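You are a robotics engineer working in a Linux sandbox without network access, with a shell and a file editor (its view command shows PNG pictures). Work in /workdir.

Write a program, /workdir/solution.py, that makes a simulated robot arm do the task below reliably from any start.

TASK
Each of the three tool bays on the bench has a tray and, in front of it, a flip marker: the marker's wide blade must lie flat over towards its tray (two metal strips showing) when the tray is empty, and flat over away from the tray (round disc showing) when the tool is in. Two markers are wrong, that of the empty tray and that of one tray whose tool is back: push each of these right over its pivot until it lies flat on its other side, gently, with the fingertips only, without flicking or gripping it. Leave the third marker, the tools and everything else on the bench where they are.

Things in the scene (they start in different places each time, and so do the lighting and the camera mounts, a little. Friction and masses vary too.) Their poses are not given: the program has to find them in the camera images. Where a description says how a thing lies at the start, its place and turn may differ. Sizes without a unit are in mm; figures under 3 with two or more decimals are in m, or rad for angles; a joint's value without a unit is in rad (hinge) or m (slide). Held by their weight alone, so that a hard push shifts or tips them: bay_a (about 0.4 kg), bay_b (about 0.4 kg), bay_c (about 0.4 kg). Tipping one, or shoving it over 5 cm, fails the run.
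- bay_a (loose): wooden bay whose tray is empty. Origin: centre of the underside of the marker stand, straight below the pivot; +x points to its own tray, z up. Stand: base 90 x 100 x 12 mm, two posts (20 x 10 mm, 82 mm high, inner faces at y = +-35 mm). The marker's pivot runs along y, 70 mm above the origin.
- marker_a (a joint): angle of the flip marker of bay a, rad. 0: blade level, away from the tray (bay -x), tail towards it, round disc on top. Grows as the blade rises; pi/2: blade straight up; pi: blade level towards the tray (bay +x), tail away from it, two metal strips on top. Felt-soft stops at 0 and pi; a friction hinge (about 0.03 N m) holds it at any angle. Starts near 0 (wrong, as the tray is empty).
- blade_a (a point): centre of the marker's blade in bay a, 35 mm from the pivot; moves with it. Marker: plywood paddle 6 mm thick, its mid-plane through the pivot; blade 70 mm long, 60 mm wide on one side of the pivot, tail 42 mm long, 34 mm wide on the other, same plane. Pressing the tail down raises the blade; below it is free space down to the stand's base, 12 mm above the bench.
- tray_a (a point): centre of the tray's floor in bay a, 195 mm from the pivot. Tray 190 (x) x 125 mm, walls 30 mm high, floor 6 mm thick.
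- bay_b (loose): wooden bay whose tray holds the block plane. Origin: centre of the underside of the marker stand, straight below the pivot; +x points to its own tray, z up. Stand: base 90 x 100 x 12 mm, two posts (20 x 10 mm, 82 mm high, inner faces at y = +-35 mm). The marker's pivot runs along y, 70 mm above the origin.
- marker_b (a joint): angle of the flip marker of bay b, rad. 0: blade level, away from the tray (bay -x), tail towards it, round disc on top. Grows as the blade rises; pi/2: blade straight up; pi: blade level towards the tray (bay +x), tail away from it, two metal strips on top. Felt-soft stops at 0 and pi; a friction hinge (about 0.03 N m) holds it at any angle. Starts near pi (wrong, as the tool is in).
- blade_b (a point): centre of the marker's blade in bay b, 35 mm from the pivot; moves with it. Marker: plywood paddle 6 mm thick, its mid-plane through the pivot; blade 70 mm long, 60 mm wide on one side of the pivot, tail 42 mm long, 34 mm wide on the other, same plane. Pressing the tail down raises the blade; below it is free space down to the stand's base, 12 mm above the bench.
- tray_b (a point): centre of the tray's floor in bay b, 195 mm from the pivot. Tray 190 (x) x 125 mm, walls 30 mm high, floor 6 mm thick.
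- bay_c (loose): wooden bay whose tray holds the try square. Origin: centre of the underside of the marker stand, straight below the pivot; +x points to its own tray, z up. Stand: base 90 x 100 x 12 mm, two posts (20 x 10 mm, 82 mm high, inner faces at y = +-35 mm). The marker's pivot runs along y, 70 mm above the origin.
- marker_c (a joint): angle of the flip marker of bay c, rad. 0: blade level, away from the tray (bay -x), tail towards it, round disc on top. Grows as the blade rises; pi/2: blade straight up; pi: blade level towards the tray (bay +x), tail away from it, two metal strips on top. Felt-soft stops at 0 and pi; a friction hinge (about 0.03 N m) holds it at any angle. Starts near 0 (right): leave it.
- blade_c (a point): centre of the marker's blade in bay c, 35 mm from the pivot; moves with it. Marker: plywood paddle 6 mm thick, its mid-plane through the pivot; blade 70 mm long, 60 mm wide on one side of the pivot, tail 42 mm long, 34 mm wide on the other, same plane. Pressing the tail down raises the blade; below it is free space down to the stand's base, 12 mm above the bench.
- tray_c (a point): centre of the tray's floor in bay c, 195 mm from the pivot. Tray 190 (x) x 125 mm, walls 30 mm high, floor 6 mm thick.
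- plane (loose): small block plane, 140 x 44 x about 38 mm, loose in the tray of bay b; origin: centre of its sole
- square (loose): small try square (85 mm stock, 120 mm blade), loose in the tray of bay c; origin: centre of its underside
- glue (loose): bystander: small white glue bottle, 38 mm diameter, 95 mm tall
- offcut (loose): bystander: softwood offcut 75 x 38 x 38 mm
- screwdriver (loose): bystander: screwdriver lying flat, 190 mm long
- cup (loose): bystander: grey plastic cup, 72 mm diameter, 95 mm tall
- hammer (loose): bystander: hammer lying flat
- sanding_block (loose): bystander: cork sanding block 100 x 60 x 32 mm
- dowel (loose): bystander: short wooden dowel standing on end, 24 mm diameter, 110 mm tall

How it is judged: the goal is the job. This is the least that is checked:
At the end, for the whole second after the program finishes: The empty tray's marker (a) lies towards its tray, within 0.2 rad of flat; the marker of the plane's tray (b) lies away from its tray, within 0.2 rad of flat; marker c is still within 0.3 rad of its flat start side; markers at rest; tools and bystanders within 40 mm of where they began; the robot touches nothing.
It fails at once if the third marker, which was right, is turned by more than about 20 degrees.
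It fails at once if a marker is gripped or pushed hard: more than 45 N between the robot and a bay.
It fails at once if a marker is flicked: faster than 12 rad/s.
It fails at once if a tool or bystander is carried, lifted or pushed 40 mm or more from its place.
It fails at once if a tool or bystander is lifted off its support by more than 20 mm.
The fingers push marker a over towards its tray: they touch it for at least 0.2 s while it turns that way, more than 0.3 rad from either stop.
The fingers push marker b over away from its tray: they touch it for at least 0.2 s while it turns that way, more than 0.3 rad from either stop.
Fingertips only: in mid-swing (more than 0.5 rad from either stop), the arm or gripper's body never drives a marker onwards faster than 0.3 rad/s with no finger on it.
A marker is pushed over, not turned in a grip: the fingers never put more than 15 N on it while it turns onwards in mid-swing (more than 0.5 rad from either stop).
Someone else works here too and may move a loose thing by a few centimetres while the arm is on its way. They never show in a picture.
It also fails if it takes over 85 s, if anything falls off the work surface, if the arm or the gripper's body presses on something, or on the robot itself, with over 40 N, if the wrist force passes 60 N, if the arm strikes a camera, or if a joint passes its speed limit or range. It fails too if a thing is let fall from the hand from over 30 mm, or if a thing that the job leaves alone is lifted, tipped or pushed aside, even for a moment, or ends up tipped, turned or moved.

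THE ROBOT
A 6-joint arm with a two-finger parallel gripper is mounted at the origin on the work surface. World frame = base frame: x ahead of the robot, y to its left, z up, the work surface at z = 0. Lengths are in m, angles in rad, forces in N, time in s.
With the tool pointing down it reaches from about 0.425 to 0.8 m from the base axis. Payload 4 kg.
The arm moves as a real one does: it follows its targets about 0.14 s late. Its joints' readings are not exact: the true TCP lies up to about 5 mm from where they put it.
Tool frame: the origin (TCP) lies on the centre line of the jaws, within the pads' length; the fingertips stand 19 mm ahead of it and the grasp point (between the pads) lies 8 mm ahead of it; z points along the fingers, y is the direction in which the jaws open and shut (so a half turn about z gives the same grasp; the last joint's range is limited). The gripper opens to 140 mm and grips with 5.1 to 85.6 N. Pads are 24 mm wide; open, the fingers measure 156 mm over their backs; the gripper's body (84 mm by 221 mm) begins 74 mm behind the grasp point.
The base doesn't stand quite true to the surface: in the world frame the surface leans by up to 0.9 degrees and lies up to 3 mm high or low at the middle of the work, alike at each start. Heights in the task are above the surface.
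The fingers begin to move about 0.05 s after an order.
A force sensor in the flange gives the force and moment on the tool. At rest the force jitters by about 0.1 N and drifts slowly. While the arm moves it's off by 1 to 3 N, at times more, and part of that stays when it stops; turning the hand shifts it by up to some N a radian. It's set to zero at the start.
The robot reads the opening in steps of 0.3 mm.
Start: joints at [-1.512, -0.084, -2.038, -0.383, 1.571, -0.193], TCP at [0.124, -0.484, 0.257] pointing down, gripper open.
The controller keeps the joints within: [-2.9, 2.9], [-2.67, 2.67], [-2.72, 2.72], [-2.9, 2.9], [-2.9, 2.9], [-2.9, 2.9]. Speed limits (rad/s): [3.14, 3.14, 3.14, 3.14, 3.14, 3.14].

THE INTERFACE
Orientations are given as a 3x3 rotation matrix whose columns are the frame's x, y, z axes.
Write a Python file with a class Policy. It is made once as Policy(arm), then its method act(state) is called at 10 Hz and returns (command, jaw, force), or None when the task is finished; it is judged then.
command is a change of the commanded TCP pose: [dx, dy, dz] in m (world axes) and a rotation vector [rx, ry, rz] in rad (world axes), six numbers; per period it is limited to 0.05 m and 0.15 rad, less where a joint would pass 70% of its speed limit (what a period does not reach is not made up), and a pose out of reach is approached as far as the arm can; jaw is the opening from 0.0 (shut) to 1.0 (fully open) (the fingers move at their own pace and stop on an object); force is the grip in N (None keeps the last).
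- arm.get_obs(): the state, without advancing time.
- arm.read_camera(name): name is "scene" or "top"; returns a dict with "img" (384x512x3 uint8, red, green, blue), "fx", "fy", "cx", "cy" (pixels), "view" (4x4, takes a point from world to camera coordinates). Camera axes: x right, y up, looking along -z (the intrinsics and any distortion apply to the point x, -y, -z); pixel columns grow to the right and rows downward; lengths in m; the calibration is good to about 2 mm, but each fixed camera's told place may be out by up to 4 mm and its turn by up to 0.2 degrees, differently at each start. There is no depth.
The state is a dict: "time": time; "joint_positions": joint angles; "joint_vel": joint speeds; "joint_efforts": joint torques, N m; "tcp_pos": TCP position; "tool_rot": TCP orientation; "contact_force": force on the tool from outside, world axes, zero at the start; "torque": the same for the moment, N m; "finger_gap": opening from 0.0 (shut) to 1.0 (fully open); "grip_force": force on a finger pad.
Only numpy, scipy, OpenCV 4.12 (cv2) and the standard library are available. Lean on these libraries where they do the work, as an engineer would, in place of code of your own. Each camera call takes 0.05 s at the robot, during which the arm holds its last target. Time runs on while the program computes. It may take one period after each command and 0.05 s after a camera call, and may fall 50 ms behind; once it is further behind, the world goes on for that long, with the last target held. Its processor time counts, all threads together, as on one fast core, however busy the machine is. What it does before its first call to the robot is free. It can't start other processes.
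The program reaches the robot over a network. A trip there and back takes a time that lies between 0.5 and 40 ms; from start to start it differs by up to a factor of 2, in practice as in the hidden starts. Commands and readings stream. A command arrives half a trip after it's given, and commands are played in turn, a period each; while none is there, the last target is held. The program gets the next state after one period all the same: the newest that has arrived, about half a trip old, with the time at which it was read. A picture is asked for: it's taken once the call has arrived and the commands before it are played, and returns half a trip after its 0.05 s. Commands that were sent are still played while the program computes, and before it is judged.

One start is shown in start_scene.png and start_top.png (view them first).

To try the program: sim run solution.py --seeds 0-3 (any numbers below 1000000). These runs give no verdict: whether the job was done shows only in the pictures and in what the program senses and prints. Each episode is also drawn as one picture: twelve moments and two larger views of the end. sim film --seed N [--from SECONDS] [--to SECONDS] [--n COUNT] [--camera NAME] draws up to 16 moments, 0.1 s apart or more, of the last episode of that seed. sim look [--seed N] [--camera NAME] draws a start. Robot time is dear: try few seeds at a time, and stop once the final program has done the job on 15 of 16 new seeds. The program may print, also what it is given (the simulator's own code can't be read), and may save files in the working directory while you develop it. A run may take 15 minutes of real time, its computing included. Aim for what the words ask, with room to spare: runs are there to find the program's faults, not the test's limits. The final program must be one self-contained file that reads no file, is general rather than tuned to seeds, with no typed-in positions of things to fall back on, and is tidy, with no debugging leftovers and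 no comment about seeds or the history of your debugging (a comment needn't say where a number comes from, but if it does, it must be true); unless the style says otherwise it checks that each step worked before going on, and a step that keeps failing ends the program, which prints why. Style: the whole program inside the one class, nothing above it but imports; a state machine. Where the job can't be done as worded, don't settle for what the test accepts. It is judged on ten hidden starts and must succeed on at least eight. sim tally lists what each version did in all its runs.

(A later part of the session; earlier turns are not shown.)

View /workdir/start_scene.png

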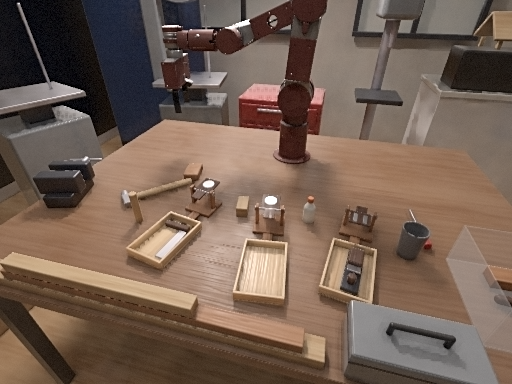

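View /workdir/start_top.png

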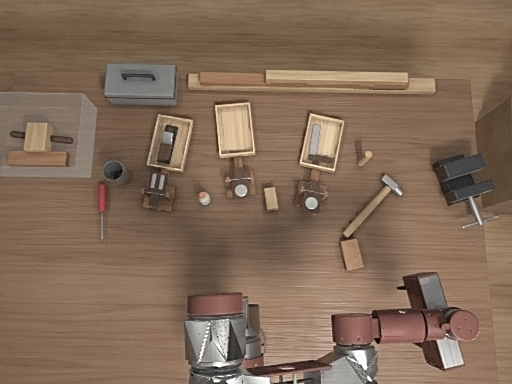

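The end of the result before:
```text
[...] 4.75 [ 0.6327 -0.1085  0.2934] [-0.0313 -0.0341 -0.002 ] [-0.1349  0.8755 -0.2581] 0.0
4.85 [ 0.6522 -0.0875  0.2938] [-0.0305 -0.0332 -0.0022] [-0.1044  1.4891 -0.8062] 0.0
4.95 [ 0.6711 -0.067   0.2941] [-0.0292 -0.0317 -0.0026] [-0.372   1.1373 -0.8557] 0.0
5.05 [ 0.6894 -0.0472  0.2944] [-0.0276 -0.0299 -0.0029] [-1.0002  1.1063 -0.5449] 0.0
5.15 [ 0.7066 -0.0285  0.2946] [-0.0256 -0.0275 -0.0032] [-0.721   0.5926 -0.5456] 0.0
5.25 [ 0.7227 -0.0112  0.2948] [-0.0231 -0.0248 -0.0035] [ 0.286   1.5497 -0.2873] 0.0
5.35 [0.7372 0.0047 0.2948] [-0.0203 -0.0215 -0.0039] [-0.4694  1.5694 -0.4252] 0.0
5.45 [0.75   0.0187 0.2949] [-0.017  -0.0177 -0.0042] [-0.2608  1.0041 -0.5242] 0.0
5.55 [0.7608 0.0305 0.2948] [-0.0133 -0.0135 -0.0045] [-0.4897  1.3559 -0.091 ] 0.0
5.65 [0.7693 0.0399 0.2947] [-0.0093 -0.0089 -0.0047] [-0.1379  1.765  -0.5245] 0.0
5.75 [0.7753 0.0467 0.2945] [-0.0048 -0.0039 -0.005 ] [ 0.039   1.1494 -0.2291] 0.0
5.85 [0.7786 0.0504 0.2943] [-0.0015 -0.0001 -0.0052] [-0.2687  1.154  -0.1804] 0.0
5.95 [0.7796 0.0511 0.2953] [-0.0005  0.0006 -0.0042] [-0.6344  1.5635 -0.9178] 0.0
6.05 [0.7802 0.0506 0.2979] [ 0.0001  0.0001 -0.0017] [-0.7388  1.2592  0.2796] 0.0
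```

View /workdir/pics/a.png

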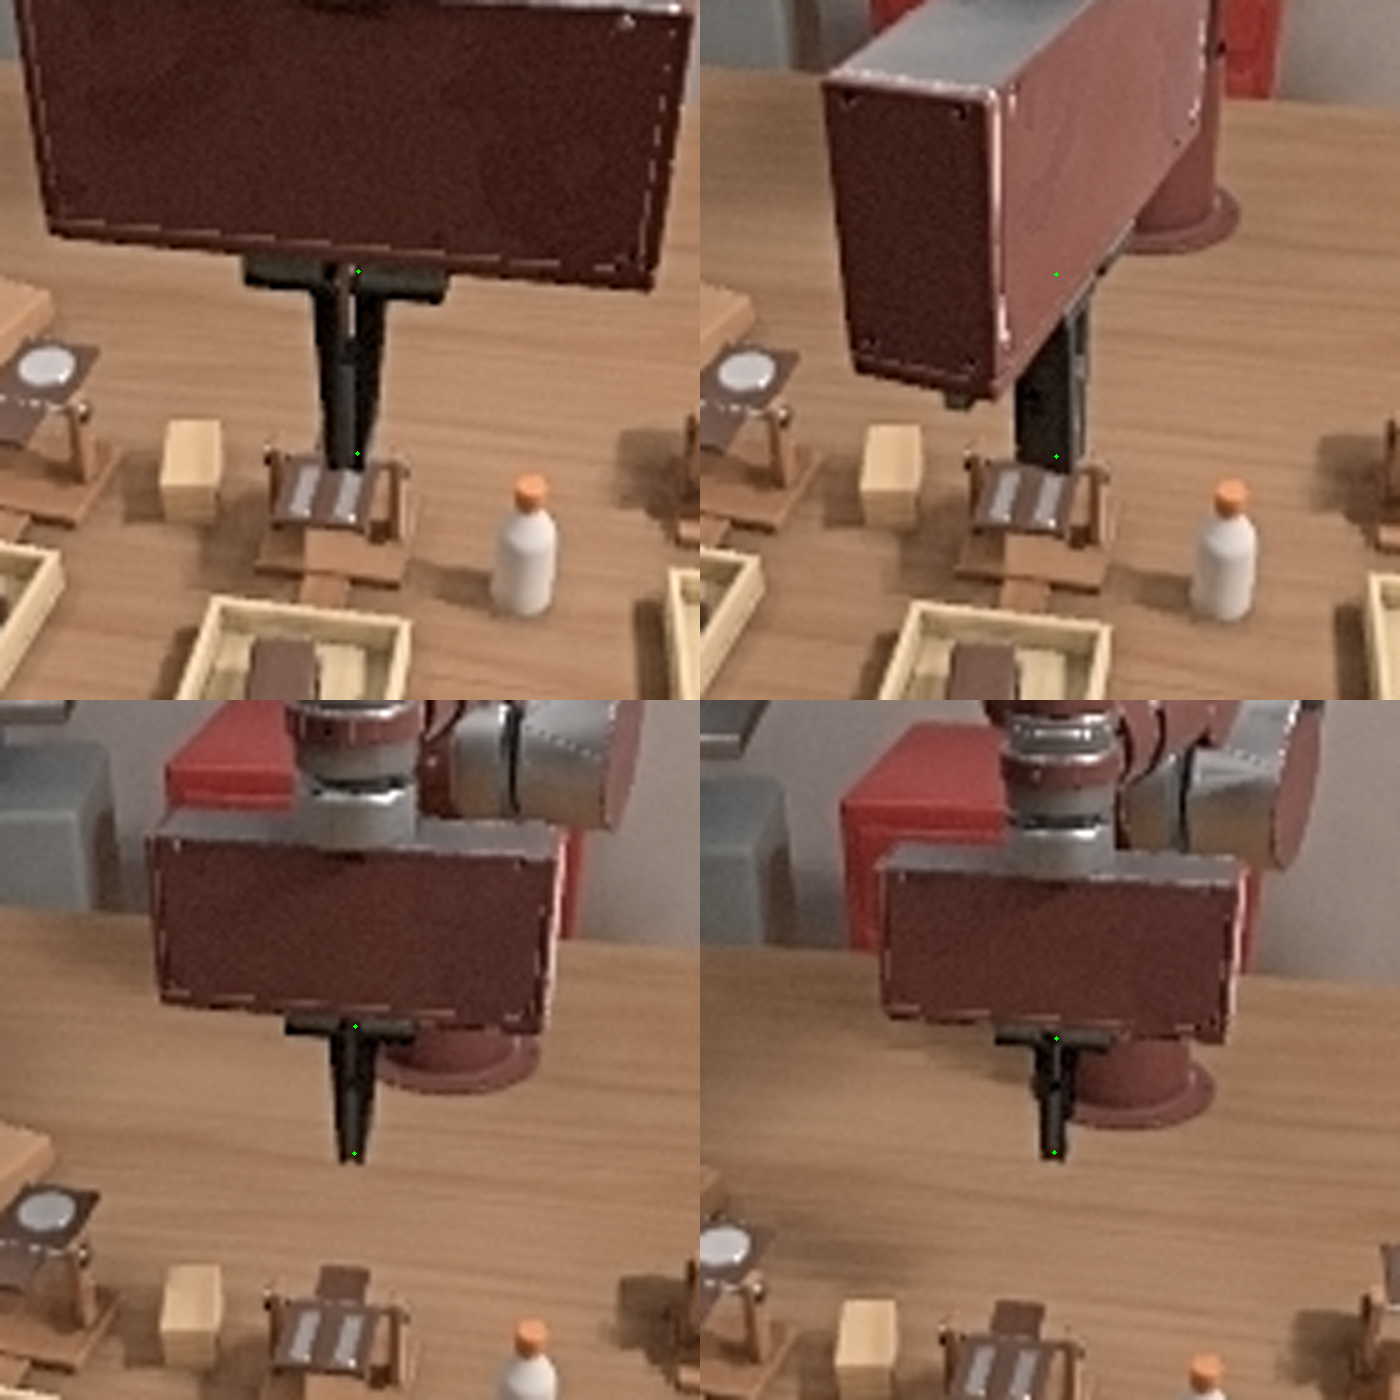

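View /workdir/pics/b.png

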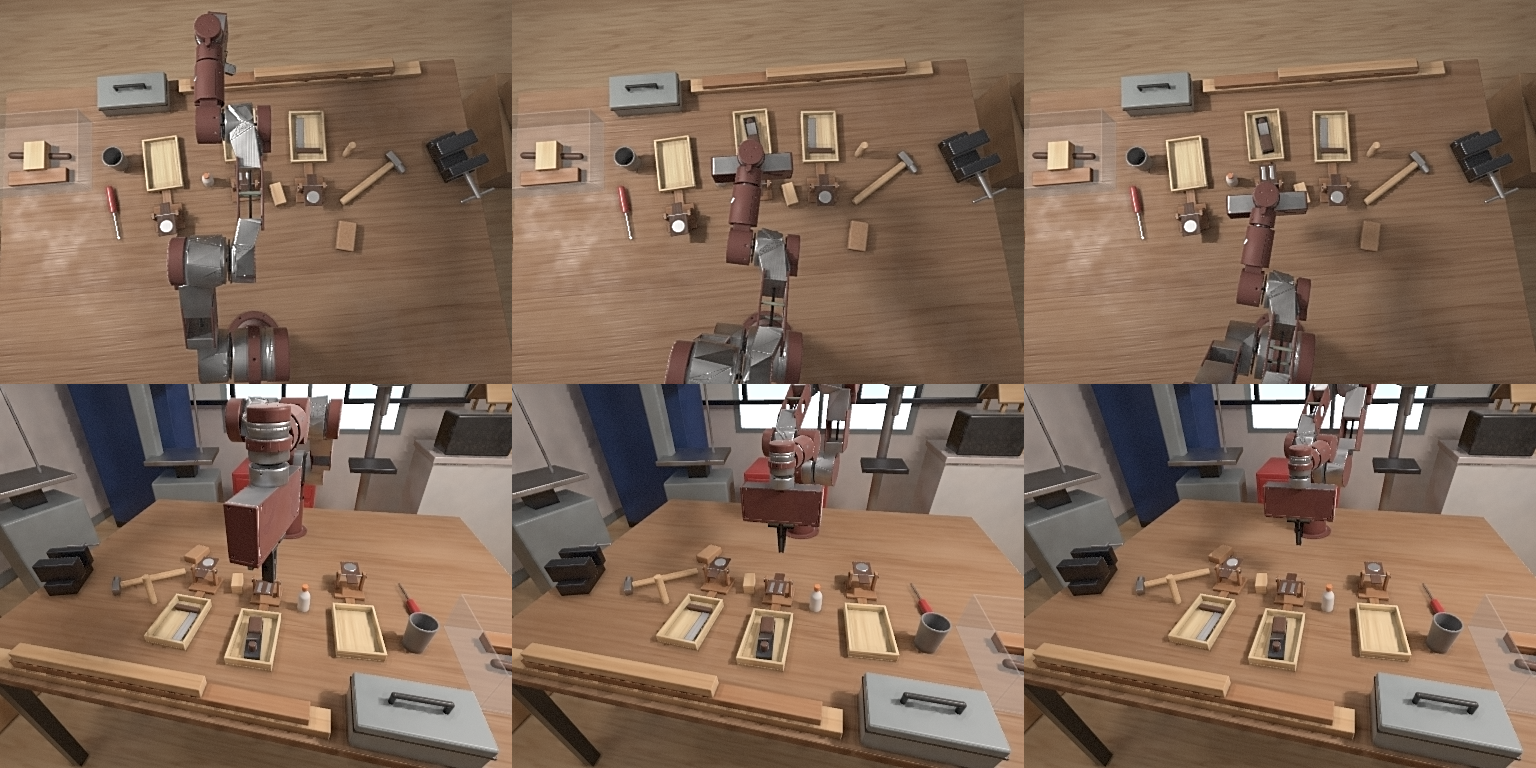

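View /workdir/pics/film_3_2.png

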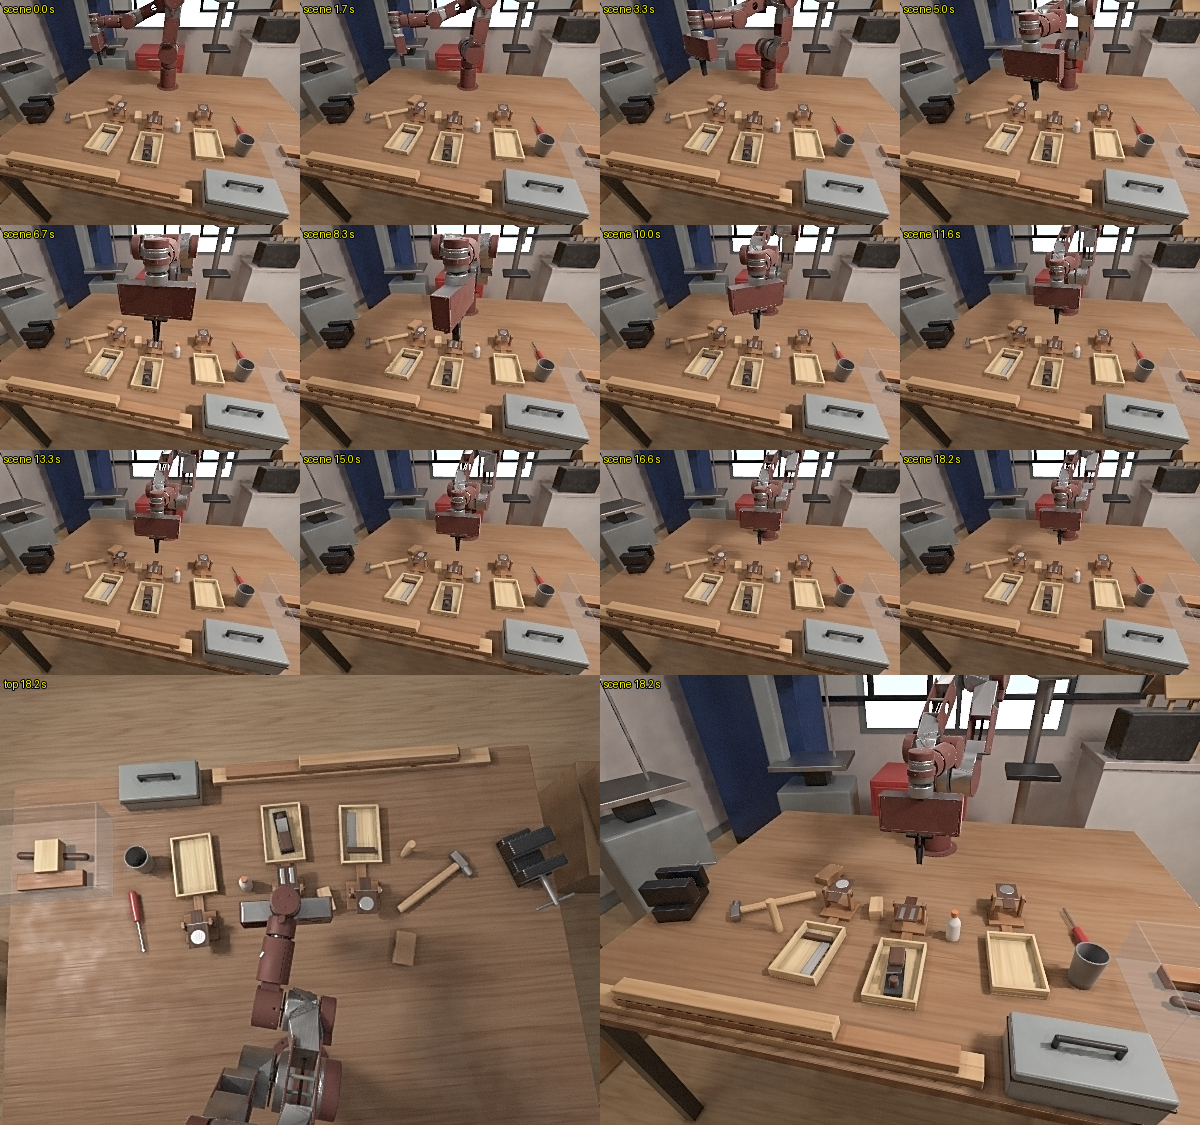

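```bash
cd /workdir; cat > v3.py <<'E'
import pickle,glob,cv2,numpy as np
np.set_printoptions(precision=4,suppress=True,linewidth=200)
log,pics=pickle.load(open('data/explore.pkl','rb'))
cum=np.array([0.124,-.484,.257])
for i,(st,c) in enumerate(log[:-1]):
    if i>100: print(round(st['time'],2),st['tcp_pos'],(st['tcp_pos']-cum)*1000,st['contact_force'],st['tool_rot'][:2,2])
    cum=cum+c[:3]
def proj(c,P):
    q=P@c['view'][:3,:3].T+c['view'][:3,3]; return np.stack([c['cx']+c['fx']*q[...,0]/-q[...,2],c['cy']-c['fy']*q[...,1]/-q[...,2]],-1).astype('f4')
X,Y=np.meshgrid(np.arange(.95,.33,-.002),np.arange(.5,-.5,-.002),indexing='ij')
out=[]
for f in sorted(glob.glob('data/g_*')):
    c=pickle.load(open(f,'rb'))['top']
    out.append(cv2.remap(c['img'][...,::-1].copy(),proj(c,np.stack([X,Y,X*0+.03],-1)),None,cv2.INTER_CUBIC))
cv2.imwrite('pics/a.png',np.vstack([np.hstack(out[i:i+3]) for i in range(0,12,3)]))
out=[pickle.load(open(f,'rb'))['scene']['img'][130:350,30:480,::-1] for f in sorted(glob.glob('data/g_*'))]
cv2.imwrite('pics/b.png',cv2.resize(np.vstack([np.hstack(out[i:i+3]) for i in range(0,12,3)]),None,fx=1.4,fy=1.4))
E
python3 v3.py
```

View /workdir/pics/a.png

View /workdir/pics/b.png

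```text
10.58 [0.5262 0.0044 0.213 ] [18.4053  2.6555 10.7   ] [-0.0617  1.1784 -0.3335] [ 0.0068 -0.0007]
10.68 [0.5152 0.0025 0.2092] [13.2804  1.761   8.9107] [-0.442   1.6124 -0.7866] [ 0.0071 -0.0008]
10.78 [0.5074 0.0011 0.2063] [7.4455 0.7409 6.8235] [-0.8177  1.203  -0.2847] [ 0.0073 -0.0009]
10.88 [0.503  0.0004 0.2041] [3.067  0.0035 4.6105] [-0.9307  0.9037 -0.1601] [ 0.0064 -0.0007]
10.98 [0.5011 0.0001 0.2021] [ 1.1598 -0.2886  2.6234] [-0.0082  1.3047 -0.3546] [ 0.0036 -0.0003]
11.08 [ 0.5008 -0.      0.2018] [ 0.8572 -0.3806  2.2506] [0.0183 1.0414 0.1047] [ 0.0033 -0.0004]
11.18 [ 0.5006 -0.      0.2014] [ 0.7065 -0.3922  1.8698] [0.0999 1.087  0.0664] [ 0.0027 -0.0004]
11.28 [0.5003 0.     0.2007] [ 0.3726 -0.3538  1.1694] [-0.3111  1.5134  0.3529] [ 0.0013 -0.0002]
11.38 [0.5002 0.     0.2004] [ 0.2559 -0.348   0.8557] [-0.121   1.0303  0.0598] [ 0.0006 -0.0001]
11.64 [ 0.5    -0.      0.2001] [ 0.137  -0.3626  0.7903] [-0.266   1.451   0.0547] [ 0.0001 -0.    ]
11.74 [ 0.5001 -0.      0.2   ] [ 0.1686 -0.366   1.3189] [-0.2899  1.1663  0.2535] [ 0.0002 -0.0001]
11.84 [ 0.5001 -0.      0.1996] [ 0.17   -0.3773  1.9144] [0.0006 1.1763 0.1214] [ 0.0002 -0.0001]
11.94 [ 0.5    -0.      0.1988] [ 0.1493 -0.3604  2.4106] [-0.0626  1.0218  0.357 ] [ 0.0001 -0.    ]
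12.04 [ 0.5    -0.      0.1976] [ 0.1383 -0.357   2.855 ] [-0.1006  1.0187  0.1461] [0. 0.]
12.14 [ 0.5    -0.      0.1962] [ 0.1283 -0.3631  3.2326] [-0.178   1.4416 -0.2556] [-0.0001  0.    ]
12.24 [ 0.5    -0.      0.1945] [ 0.129  -0.3585  3.556 ] [-0.0067  1.2066 -0.168 ] [-0.0002  0.    ]
12.34 [ 0.5    -0.      0.1926] [ 0.121  -0.3631  3.7957] [-0.0014  1.1201  0.09  ] [-0.0002  0.    ]
12.44 [ 0.5    -0.      0.1906] [ 0.1196 -0.3669  3.9818] [0.0091 1.161  0.0357] [-0.0003  0.    ]
12.54 [ 0.5    -0.      0.1884] [ 0.1333 -0.3591  4.1054] [-0.3124  1.2148  0.0073] [-0.0003  0.    ]
12.64 [ 0.4999 -0.      0.1862] [ 0.1306 -0.3732  4.139 ] [-0.7005  0.941   0.4303] [-0.0004 -0.    ]
12.74 [ 0.4999 -0.      0.1839] [ 0.1269 -0.385   4.0992] [-0.1645  1.3826  0.2279] [-0.0004 -0.    ]
12.84 [ 0.4999 -0.      0.1817] [ 0.1294 -0.3695  3.9978] [-0.3002  1.5455  0.3106] [-0.0005 -0.    ]
12.94 [ 0.4999 -0.      0.1795] [ 0.1308 -0.3745  3.8087] [-0.3655  1.1247  0.2267] [-0.0005  0.    ]
13.04 [ 0.4999 -0.      0.1775] [ 0.1379 -0.3768  3.5634] [-0.2009  1.4345 -0.0838] [-0.0005  0.    ]
13.14 [ 0.4999 -0.      0.1755] [ 0.1238 -0.377   3.2252] [-0.3105  1.2308  0.2109] [-0.0006  0.    ]
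13.24 [ 0.4999 -0.      0.1738] [ 0.123  -0.3742  2.8192] [-0.5726  1.2851 -0.1252] [-0.0006  0.    ]
13.34 [ 0.4999 -0.      0.1723] [ 0.1135 -0.3662  2.3449] [-0.2432  1.184   0.0232] [-0.0007  0.    ]
13.44 [ 0.4999 -0.      0.1712] [ 0.1117 -0.3684  1.7922] [-0.4236  1.1223  0.0216] [-0.0007  0.0001]
13.54 [ 0.4998 -0.      0.1703] [ 0.0956 -0.3804  1.1633] [-0.7293  1.3153  0.1366] [-0.0007  0.    ]
13.64 [ 0.4998 -0.      0.1698] [ 0.0979 -0.3565  0.6978] [-0.2164  1.3739 -0.0389] [-0.0007  0.0001]
13.74 [ 0.4999 -0.      0.1697] [ 0.12   -0.365   0.5855] [-0.2854  1.3356 -0.1142] [-0.0006  0.    ]
13.84 [ 0.4999 -0.      0.1697] [ 0.1492 -0.3824  0.5979] [-0.2066  1.4275 -0.0491] [-0.0005 -0.    ]
13.94 [ 0.4999 -0.      0.1697] [ 0.1277 -0.3771  0.5563] [-0.0596  1.3611 -0.192 ] [-0.0006  0.    ]
14.04 [ 0.4999 -0.      0.1697] [ 0.1123 -0.3736  0.5291] [-0.1431  1.4613 -0.167 ] [-0.0006  0.    ]
14.14 [ 0.4999 -0.      0.1697] [ 0.1101 -0.3684  0.5278] [-0.165   1.493   0.1425] [-0.0006  0.    ]
14.24 [ 0.4998 -0.      0.1696] [ 0.8138 -0.3745  0.4956] [-0.1185  1.4277 -0.0642] [-0.0007  0.    ]
14.34 [ 0.4994 -0.      0.1692] [ 2.4489 -0.3649  0.056 ] [ 0.2304  1.746  -0.3791] [-0.0015  0.0002]
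14.44 [0.4978 0.     0.1688] [ 4.1333 -0.3294 -0.3597] [0.1424 1.3649 0.0077] [-0.0024  0.0004]
14.54 [ 0.4955 -0.      0.1692] [ 6.1134 -0.3713  0.0689] [-0.3119  1.2356 -0.3559] [-0.0014  0.0002]
14.64 [ 0.4919 -0.      0.1695] [ 7.7122 -0.3622  0.3062] [ 0.2034  1.7842 -0.0852] [-0.001   0.0001]
14.74 [ 0.4872 -0.      0.1697] [ 9.0514 -0.3613  0.4524] [ 0.157   1.4577 -0.0899] [-0.0007  0.0001]
14.84 [ 0.4818 -0.      0.1698] [10.162 -0.371  0.562] [-0.0158  1.1861 -0.4858] [-0.0004  0.    ]
14.94 [ 0.4756 -0.      0.1699] [11.0194 -0.386   0.6171] [-0.0137  0.9514 -0.4618] [-0.0003 -0.    ]
15.04 [ 0.4689 -0.      0.17  ] [11.6644 -0.39    0.6858] [-0.2532  1.2112 -0.0946] [-0.0001 -0.0001]
15.14 [ 0.462  -0.0001  0.1702] [12.2075 -0.4206  0.8756] [0.1228 1.3587 0.0918] [ 0.0007 -0.0002]
15.24 [ 0.4548 -0.0001  0.1704] [12.4739 -0.4728  1.0573] [-0.1181  1.4699 -0.1583] [ 0.0013 -0.0004]
15.34 [ 0.4472 -0.0001  0.1702] [12.1647 -0.4367  0.8609] [0.0678 1.5885 0.0819] [ 0.0007 -0.0002]
15.44 [ 0.4398 -0.0001  0.1702] [11.7605 -0.4201  0.8277] [0.0312 1.4818 0.1549] [ 0.0005 -0.0002]
15.54 [ 0.4326 -0.0001  0.1702] [11.1291 -0.4161  0.794 ] [-0.4491  1.2788 -0.3131] [ 0.0004 -0.0002]
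15.64 [ 0.4258 -0.      0.1702] [10.2648 -0.413   0.7754] [-0.1298  1.2206  0.0606] [ 0.0004 -0.0002]
15.74 [ 0.4194 -0.      0.1702] [ 9.1618 -0.4082  0.7473] [-0.0841  1.4729 -0.0579] [ 0.0004 -0.0002]
15.84 [ 0.4138 -0.      0.1702] [ 7.8265 -0.4083  0.7234] [-0.3011  1.4711  0.0716] [ 0.0004 -0.0002]
15.94 [ 0.4089 -0.      0.1702] [ 6.2537 -0.414   0.6991] [0.1084 1.5792 0.0787] [ 0.0003 -0.0002]
16.04 [ 0.405  -0.      0.1701] [ 4.4311 -0.4128  0.67  ] [-0.3721  1.0923  0.0711] [ 0.0003 -0.0002]
16.14 [ 0.4023 -0.      0.1701] [ 2.3765 -0.4033  0.6413] [-0.4264  1.3507 -0.2034] [ 0.0003 -0.0002]
16.24 [ 0.4007 -0.      0.1701] [ 0.8438 -0.3965  0.6095] [ 0.2084  1.0284 -0.2923] [ 0.0002 -0.0002]
16.34 [ 0.4002 -0.      0.1701] [ 0.3272 -0.4124  0.5805] [ 0.0728  1.0155 -0.2356] [ 0.0001 -0.0001]
16.44 [ 0.4001 -0.      0.17  ] [ 0.1852 -0.413   0.491 ] [ 0.2263  1.2935 -0.5241] [-0.0001 -0.0001]
16.54 [ 0.4    -0.      0.1699] [ 0.1294 -0.3963  0.456 ] [ 0.1477  1.1497 -0.3272] [-0.0002 -0.    ]
16.64 [ 0.4    -0.      0.1699] [ 0.1066 -0.3989  0.4458] [ 0.3197  1.2279 -0.2707] [-0.0002 -0.    ]
```

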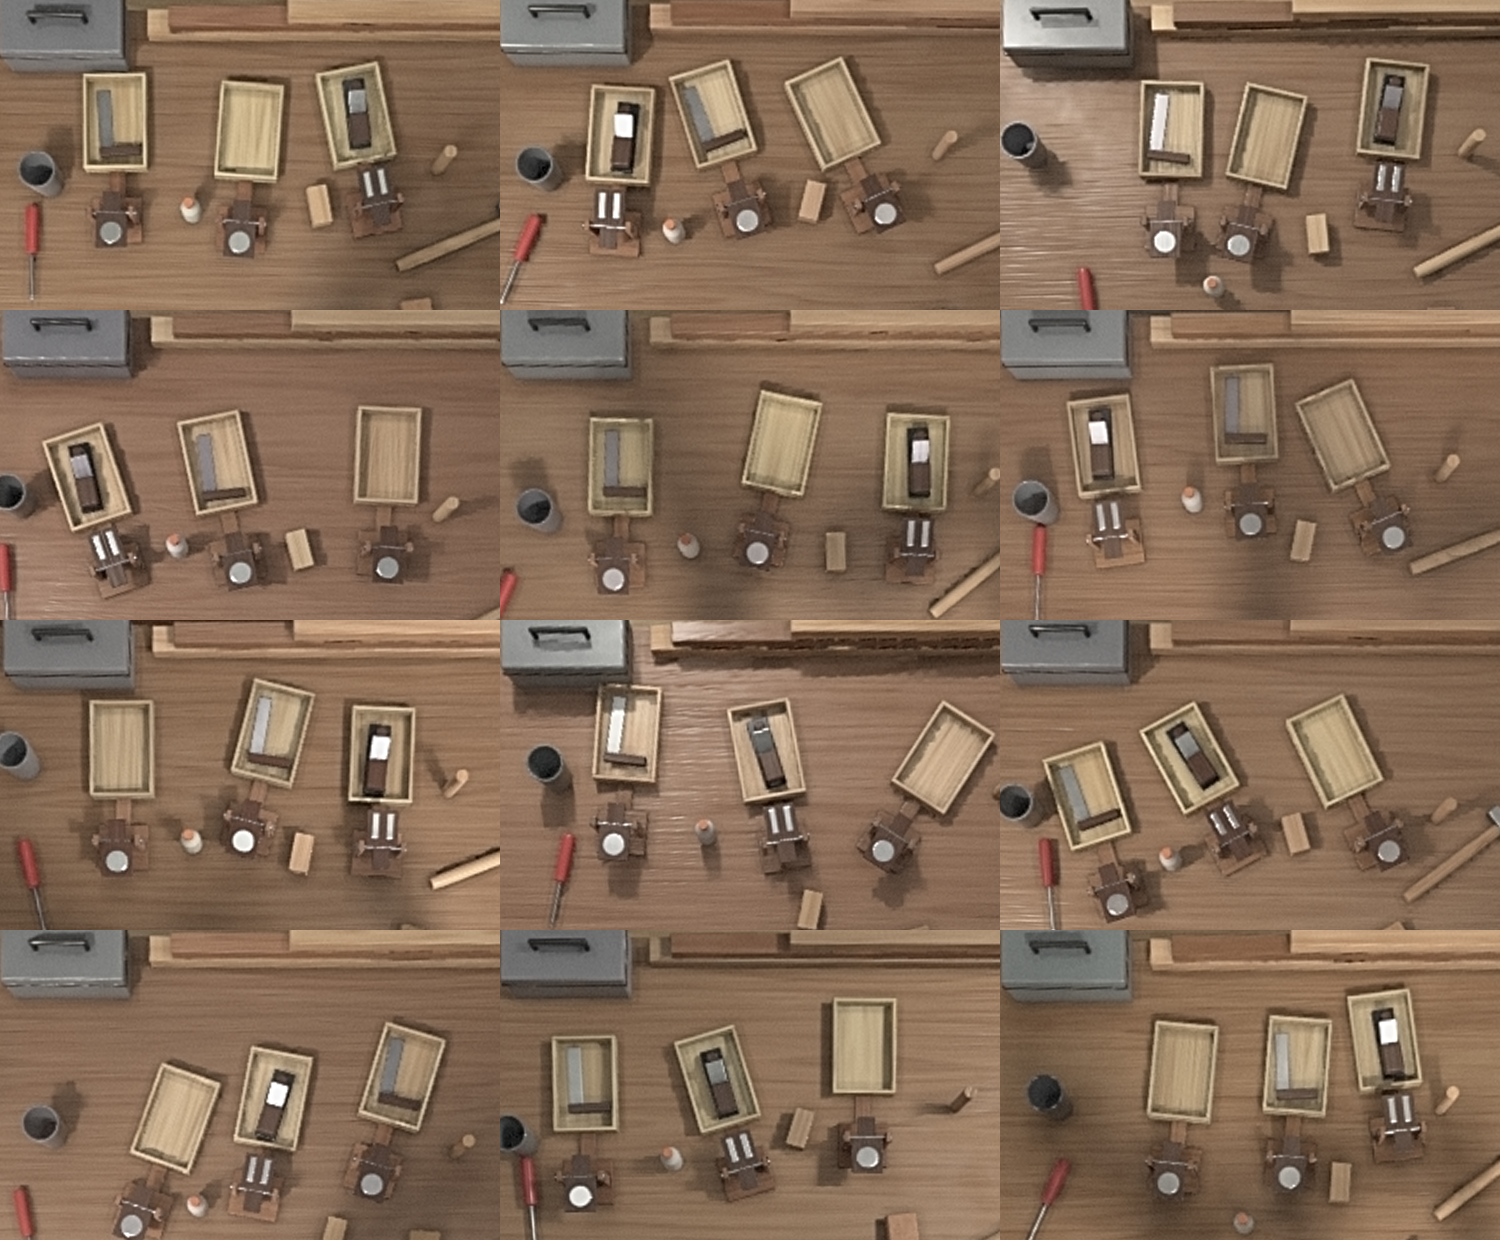

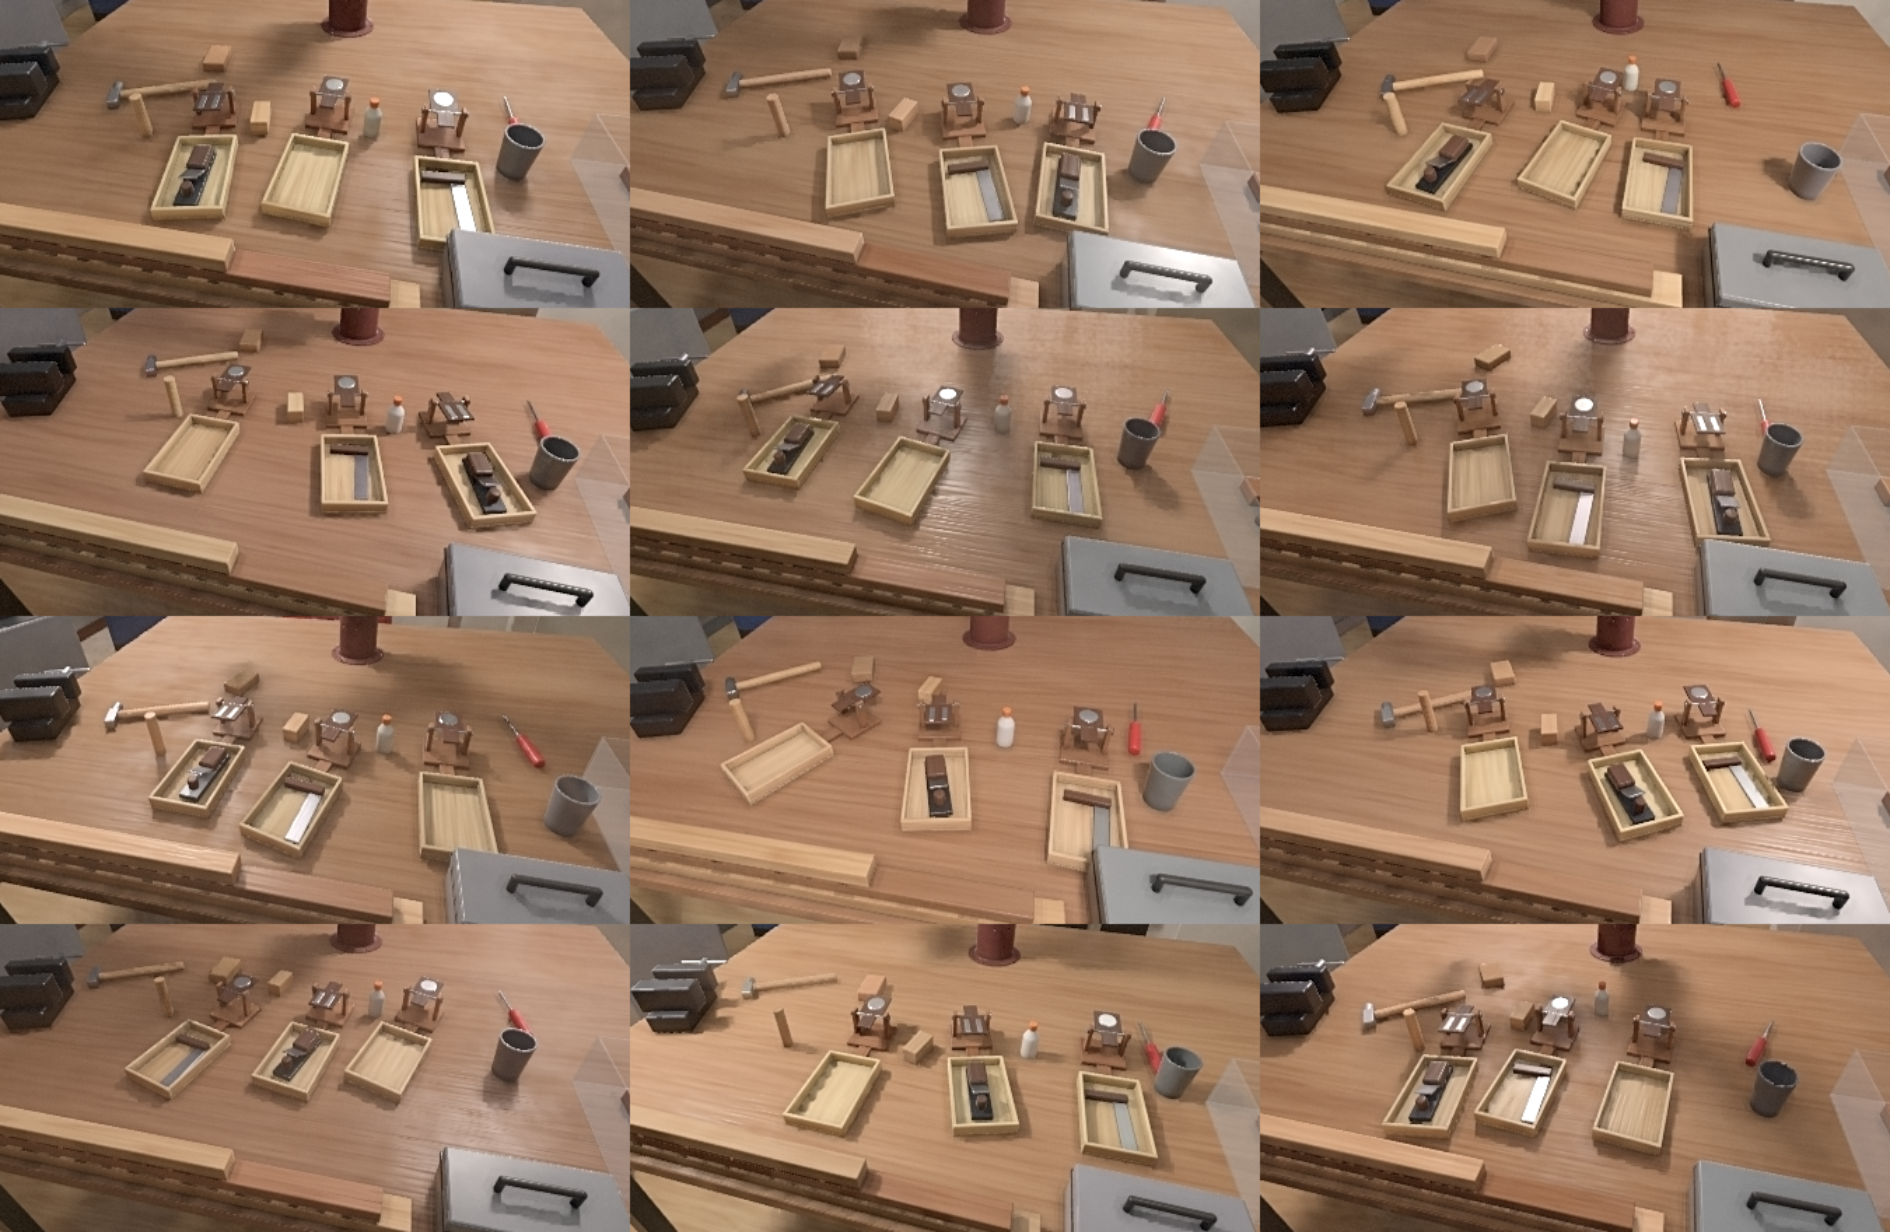

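```bash
cd /workdir; cat > p1.py <<'E'
import pickle,glob,cv2,numpy as np,time
from scipy.optimize import minimize
from scipy.ndimage import map_coordinates as mc
np.set_printoptions(precision=4,suppress=True,linewidth=200)
def proj(c,P):
    q=P@c['view'][:3,:3].T+c['view'][:3,3]; return np.stack([c['cx']+c['fx']*q[...,0]/-q[...,2],c['cy']-c['fy']*q[...,1]/-q[...,2]],-1)
def place(p,L):
    c,s=np.cos(p[3]),np.sin(p[3]); return L@np.array([[c,s,0],[-s,c,0],[0,0,1]])+p[:3]
def rim(hx,hy,n=20):
    t=np.linspace(-.9,.9,n)
    return np.vstack([np.c_[.195+t*.09,t*0+s*hy,t*0+.03] for s in(1,-1)]+[np.c_[.195+t*0+s*hx,t*.058,t*0+.03] for s in(1,-1)])
def samp(im,u): return mc(im,[u[...,1],u[...,0]],order=1,mode='nearest')
def detect(c):
    g=np.log(c['img'][...,1].astype('f4')+10)
    r=np.clip(cv2.GaussianBlur(g,(0,0),.7)-cv2.GaussianBlur(g,(0,0),2.2),-.1,.1)
    X,Y=np.meshgrid(np.arange(.25,1.05,.003),np.arange(-.65,.65,.003),indexing='ij')
    R=cv2.remap(r,proj(c,np.stack([X,Y,X*0+.03],-1)).astype('f4'),None,1)
    S=[];yaws=np.radians(np.arange(-60,61,3))
    for a in yaws:
        k=np.zeros((81,81),'f4');P=place(np.array([0,0,0,a]),rim(.092,.0595,30)-[.195,0,0])
        i=np.round(P[:,:2]/.003+40).astype(int);np.add.at(k,(i[:,0],i[:,1]),1/120)
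        S.append(cv2.filter2D(R,-1,k))
    S=np.array(S);B=S.max(0);A=S.argmax(0);out=[];sc=[]
    for n in range(4):
        i=np.unravel_index(B.argmax(),B.shape);a=yaws[A[i]];sc.append(B[i])
        out.append(np.array([X[i]-.195*np.cos(a),Y[i]-.195*np.sin(a),0,a]))
        B[np.hypot(X-X[i],Y-Y[i])<.12]=-1
    return out[:3],np.array(sc)
if __name__=='__main__':
  acc={};res=[]
  for f in sorted(glob.glob('data/g_*')):
    d=pickle.load(open(f,'rb'));t=time.time();bays,sc=detect(d['top']);print(sc,time.time()-t)
    for b in bays:
        fit={}
        for n in('top','scene'):
            c=d[n];g=np.log(c['img'][...,1].astype('f4')+10)
            for sg in (1.5,.7):
              r=np.clip(cv2.GaussianBlur(g,(0,0),sg)-cv2.GaussianBlur(g,(0,0),sg*2.2),-.15,.15)
              if sg>1: x=np.zeros(5)
              pose=lambda x:b+np.array([x[0]*.001,x[1]*.001,0,x[2]*.005])
              x=minimize(lambda x:-samp(r,proj(c,place(pose(x),rim(.092+x[3]*.001,.0595+x[4]*.001)))).mean(),x,method='Nelder-Mead',options=dict(initial_simplex=x+np.vstack([np.zeros(5),2*np.eye(5)]),xatol=.05)).x
            fit[n]=pose(x);fit[n+'x']=x
        print('   ',fit['top'],(fit['scene']-fit['top'])*1000,fit['topx'][3:],fit['scenex'][3:])
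        c=d['top'];U,V=np.meshgrid(np.arange(.32,-.1,-.0005),np.arange(.08,-.08,-.0005),indexing='ij')
        ims=[cv2.remap(c['img'][...,::-1].copy(),proj(c,place(fit['top'],np.stack([U,V,U*0+z],-1))).astype('f4'),None,2).astype(float) for z in(.03,.073,.012)]
        k='b' if ims[1][560:580,125:195].mean()>ims[1][700:730,145:175].mean() else 'a'
        acc.setdefault(k,[]).append(np.hstack(ims))
  im=np.hstack([np.mean(acc['a'],0),np.mean(acc['b'],0)]).astype('u1')
  for u in range(-100,320,20): cv2.putText(im,'-%d'%u if 0 else '_%d'%u,(310,int((320-u)*2)),0,.4,(0,255,0))
  cv2.imwrite('pics/a.png',im);np.save('data/avg.npy',im)
E
python3 p1.py
```

View /workdir/pics/a.png

```text
[0.0966 0.0962 0.095  0.0522] 0.33166980743408203
    [0.5141 0.2692 0.     0.0127] [ 7.9654 -7.8323  0.     -8.2485] [-0.4404 -0.0359] [ 0.6653 -0.1919]
    [ 0.5304 -0.2494  0.      0.1981] [  7.0237 -10.0122   0.       4.7242] [0.0536 0.2042] [0.595  0.1413]
    [ 0.4957  0.0182  0.     -0.0776] [ 7.4478 -9.1284  0.      3.9984] [-0.1285 -0.0801] [ 0.7957 -0.0346]
[0.0979 0.0975 0.0952 0.0426] 0.31177544593811035
    [ 0.4878  0.2738  0.     -0.0637] [-10.545   -0.0363   0.      -5.1124] [-0.0388  0.1109] [1.5989 0.5777]
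    [ 0.5474 -0.2449  0.      0.4296] [-10.5439  -3.8044   0.      -2.8532] [-0.1229  0.6596] [1.7209 0.2773]
    [0.5368 0.0175 0.     0.2999] [-1.9188  0.831   0.     -3.8155] [-0.5148 -0.1036] [10.1381  0.6503]
[0.0994 0.0958 0.0938 0.0514] 0.34166932106018066
    [ 0.5412 -0.2635  0.     -0.1091] [-1.7534  3.3523  0.      2.8834] [0.0446 0.1592] [ 0.4628 -0.1621]
    [ 0.4987  0.1645  0.     -0.0286] [-0.1066  2.1706  0.     -1.149 ] [-0.3892 -0.091 ] [ 0.2882 -0.4075]
    [ 0.4902  0.0122  0.     -0.2284] [-0.8125  3.2312  0.      1.7306] [ 0.0146 -0.1278] [ 0.2765 -0.2742]
[0.0981 0.0964 0.0945 0.048 ] 0.3327667713165283
    [0.455  0.0271 0.     0.2031] [-0.8391 -2.0314  0.     -0.7   ] [-0.6067 -0.1718] [1.2457 0.5805]
    [ 0.4665 -0.2665  0.     -0.0411] [-0.7778 -6.6715  0.     10.5305] [-0.4004  0.3216] [1.6272 0.2474]
    [0.4323 0.2666 0.     0.3189] [-0.7045 -0.998   0.      2.0959] [-0.7839  0.1823] [ 1.1577 -0.0928]
[0.0943 0.0898 0.0853 0.0469] 0.32735395431518555
    [ 0.4521 -0.3235  0.     -0.0441] [-6.8334 -8.5229  0.      2.146 ] [-0.5183  0.0105] [1.7182 0.742 ]
    [ 0.4435  0.2629  0.     -0.0153] [-6.0265 -0.9319  0.     -1.5449] [ 0.1132 -0.3875] [1.6385 0.451 ]
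    [ 0.4937 -0.022   0.     -0.2136] [-6.1753 -6.6226  0.     14.3519] [-0.5092 -0.0898] [1.5771 0.4683]
[0.0935 0.0904 0.0896 0.046 ] 0.3183255195617676
    [0.5506 0.0014 0.     0.0559] [ 3.1963 -0.1639  0.      2.5853] [-0.3652 -0.1747] [ 0.8677 -0.0158]
    [ 0.5229 -0.2628  0.      0.4144] [ 2.256  -0.5064  0.     -0.3881] [0.2492 0.5361] [0.9107 0.2184]
    [0.487 0.269 0.    0.129] [ 2.7832  1.3634  0.     -5.5471] [-0.4454 -0.071 ] [0.3046 0.0845]
[0.0992 0.0966 0.0934 0.0507] 0.32288169860839844
    [0.4994 0.2563 0.     0.0085] [ 5.9729  3.7675  0.     -9.2895] [0.4391 0.4686] [0.5487 0.4535]
    [ 0.4872 -0.2555  0.     -0.0419] [ 2.0355  3.5808  0.     -0.6955] [-0.2205  0.2835] [0.7086 0.3906]
    [ 0.5371  0.0031  0.     -0.251 ] [4.408  2.9618 0.     3.5729] [0.0307 0.2201] [0.4326 0.1754]
[0.0973 0.0892 0.0828 0.0488] 0.3141286373138428
    [ 0.5131 -0.2801  0.     -0.5725] [ 0.3563 -3.5073  0.     -9.304 ] [0.019  0.1201] [11.6883  0.6778]
    [ 0.5002 -0.0678  0.      0.1859] [-7.4824  2.6297  0.     -0.5417] [ 0.0611 -0.0224] [1.4684 0.7848]
    [ 0.5318  0.2619  0.     -0.073 ] [-4.379   4.424   0.     -6.2419] [-0.1532 -0.2386] [0.717  0.2148]
[0.0961 0.0941 0.0932 0.0456] 0.31855225563049316
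    [ 0.5138 -0.2511  0.      0.4441] [-7.126  -0.2792  0.      0.3936] [-0.2784  0.4873] [0.5609 0.0636]
    [0.4138 0.2681 0.     0.3065] [-8.5797  0.5568  0.      5.5833] [-0.0726  0.1993] [0.5664 0.1113]
    [0.5035 0.0296 0.     0.4969] [-8.1273  0.9625  0.     -1.1974] [-0.2528 -0.1407] [0.2888 0.0765]
[0.0949 0.0927 0.0902 0.0482] 0.33516454696655273
    [ 0.4716 -0.2464  0.     -0.2969] [ 0.6759  2.7794  0.     -6.5526] [-0.1362  0.1554] [ 0.4735 -0.23  ]
    [ 0.3911  0.2164  0.     -0.3429] [0.8155 2.8439 0.     1.0693] [-0.1266 -0.0341] [ 0.2482 -0.0031]
    [ 0.422  -0.0086  0.     -0.1892] [-0.043   1.4854  0.      4.5261] [-0.2596 -0.1592] [ 0.5675 -0.1165]
[0.0951 0.0944 0.0916 0.0439] 0.32786130905151367
    [0.4498 0.3295 0.     0.0115] [ 4.2594 -3.1109  0.      5.5922] [-0.2805 -0.0037] [ 0.1893 -0.4264]
    [ 0.5247 -0.2288  0.      0.0018] [ 1.8071 -1.0153  0.     -5.7054] [-0.069   0.1142] [0.4667 0.1594]
    [0.4663 0.0093 0.     0.2924] [ 2.6309 -1.309   0.     -4.0039] [-0.268   0.1466] [0.2065 0.0983]
[0.0963 0.095  0.0906 0.0509] 0.3444685935974121
    [ 0.4746  0.1539  0.     -0.0953] [ 4.0113 -1.8521  0.      2.8424] [0.1106 0.2352] [0.8925 0.0111]
    [ 0.4858 -0.0798  0.     -0.0743] [ 3.3813 -1.3344  0.     -1.2501] [0.0572 0.0382] [0.7233 0.422 ]
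    [ 0.5384 -0.2963  0.      0.1397] [ 2.5432 -2.4171  0.      6.0139] [-0.189   0.0404] [1.0457 0.4109]
```

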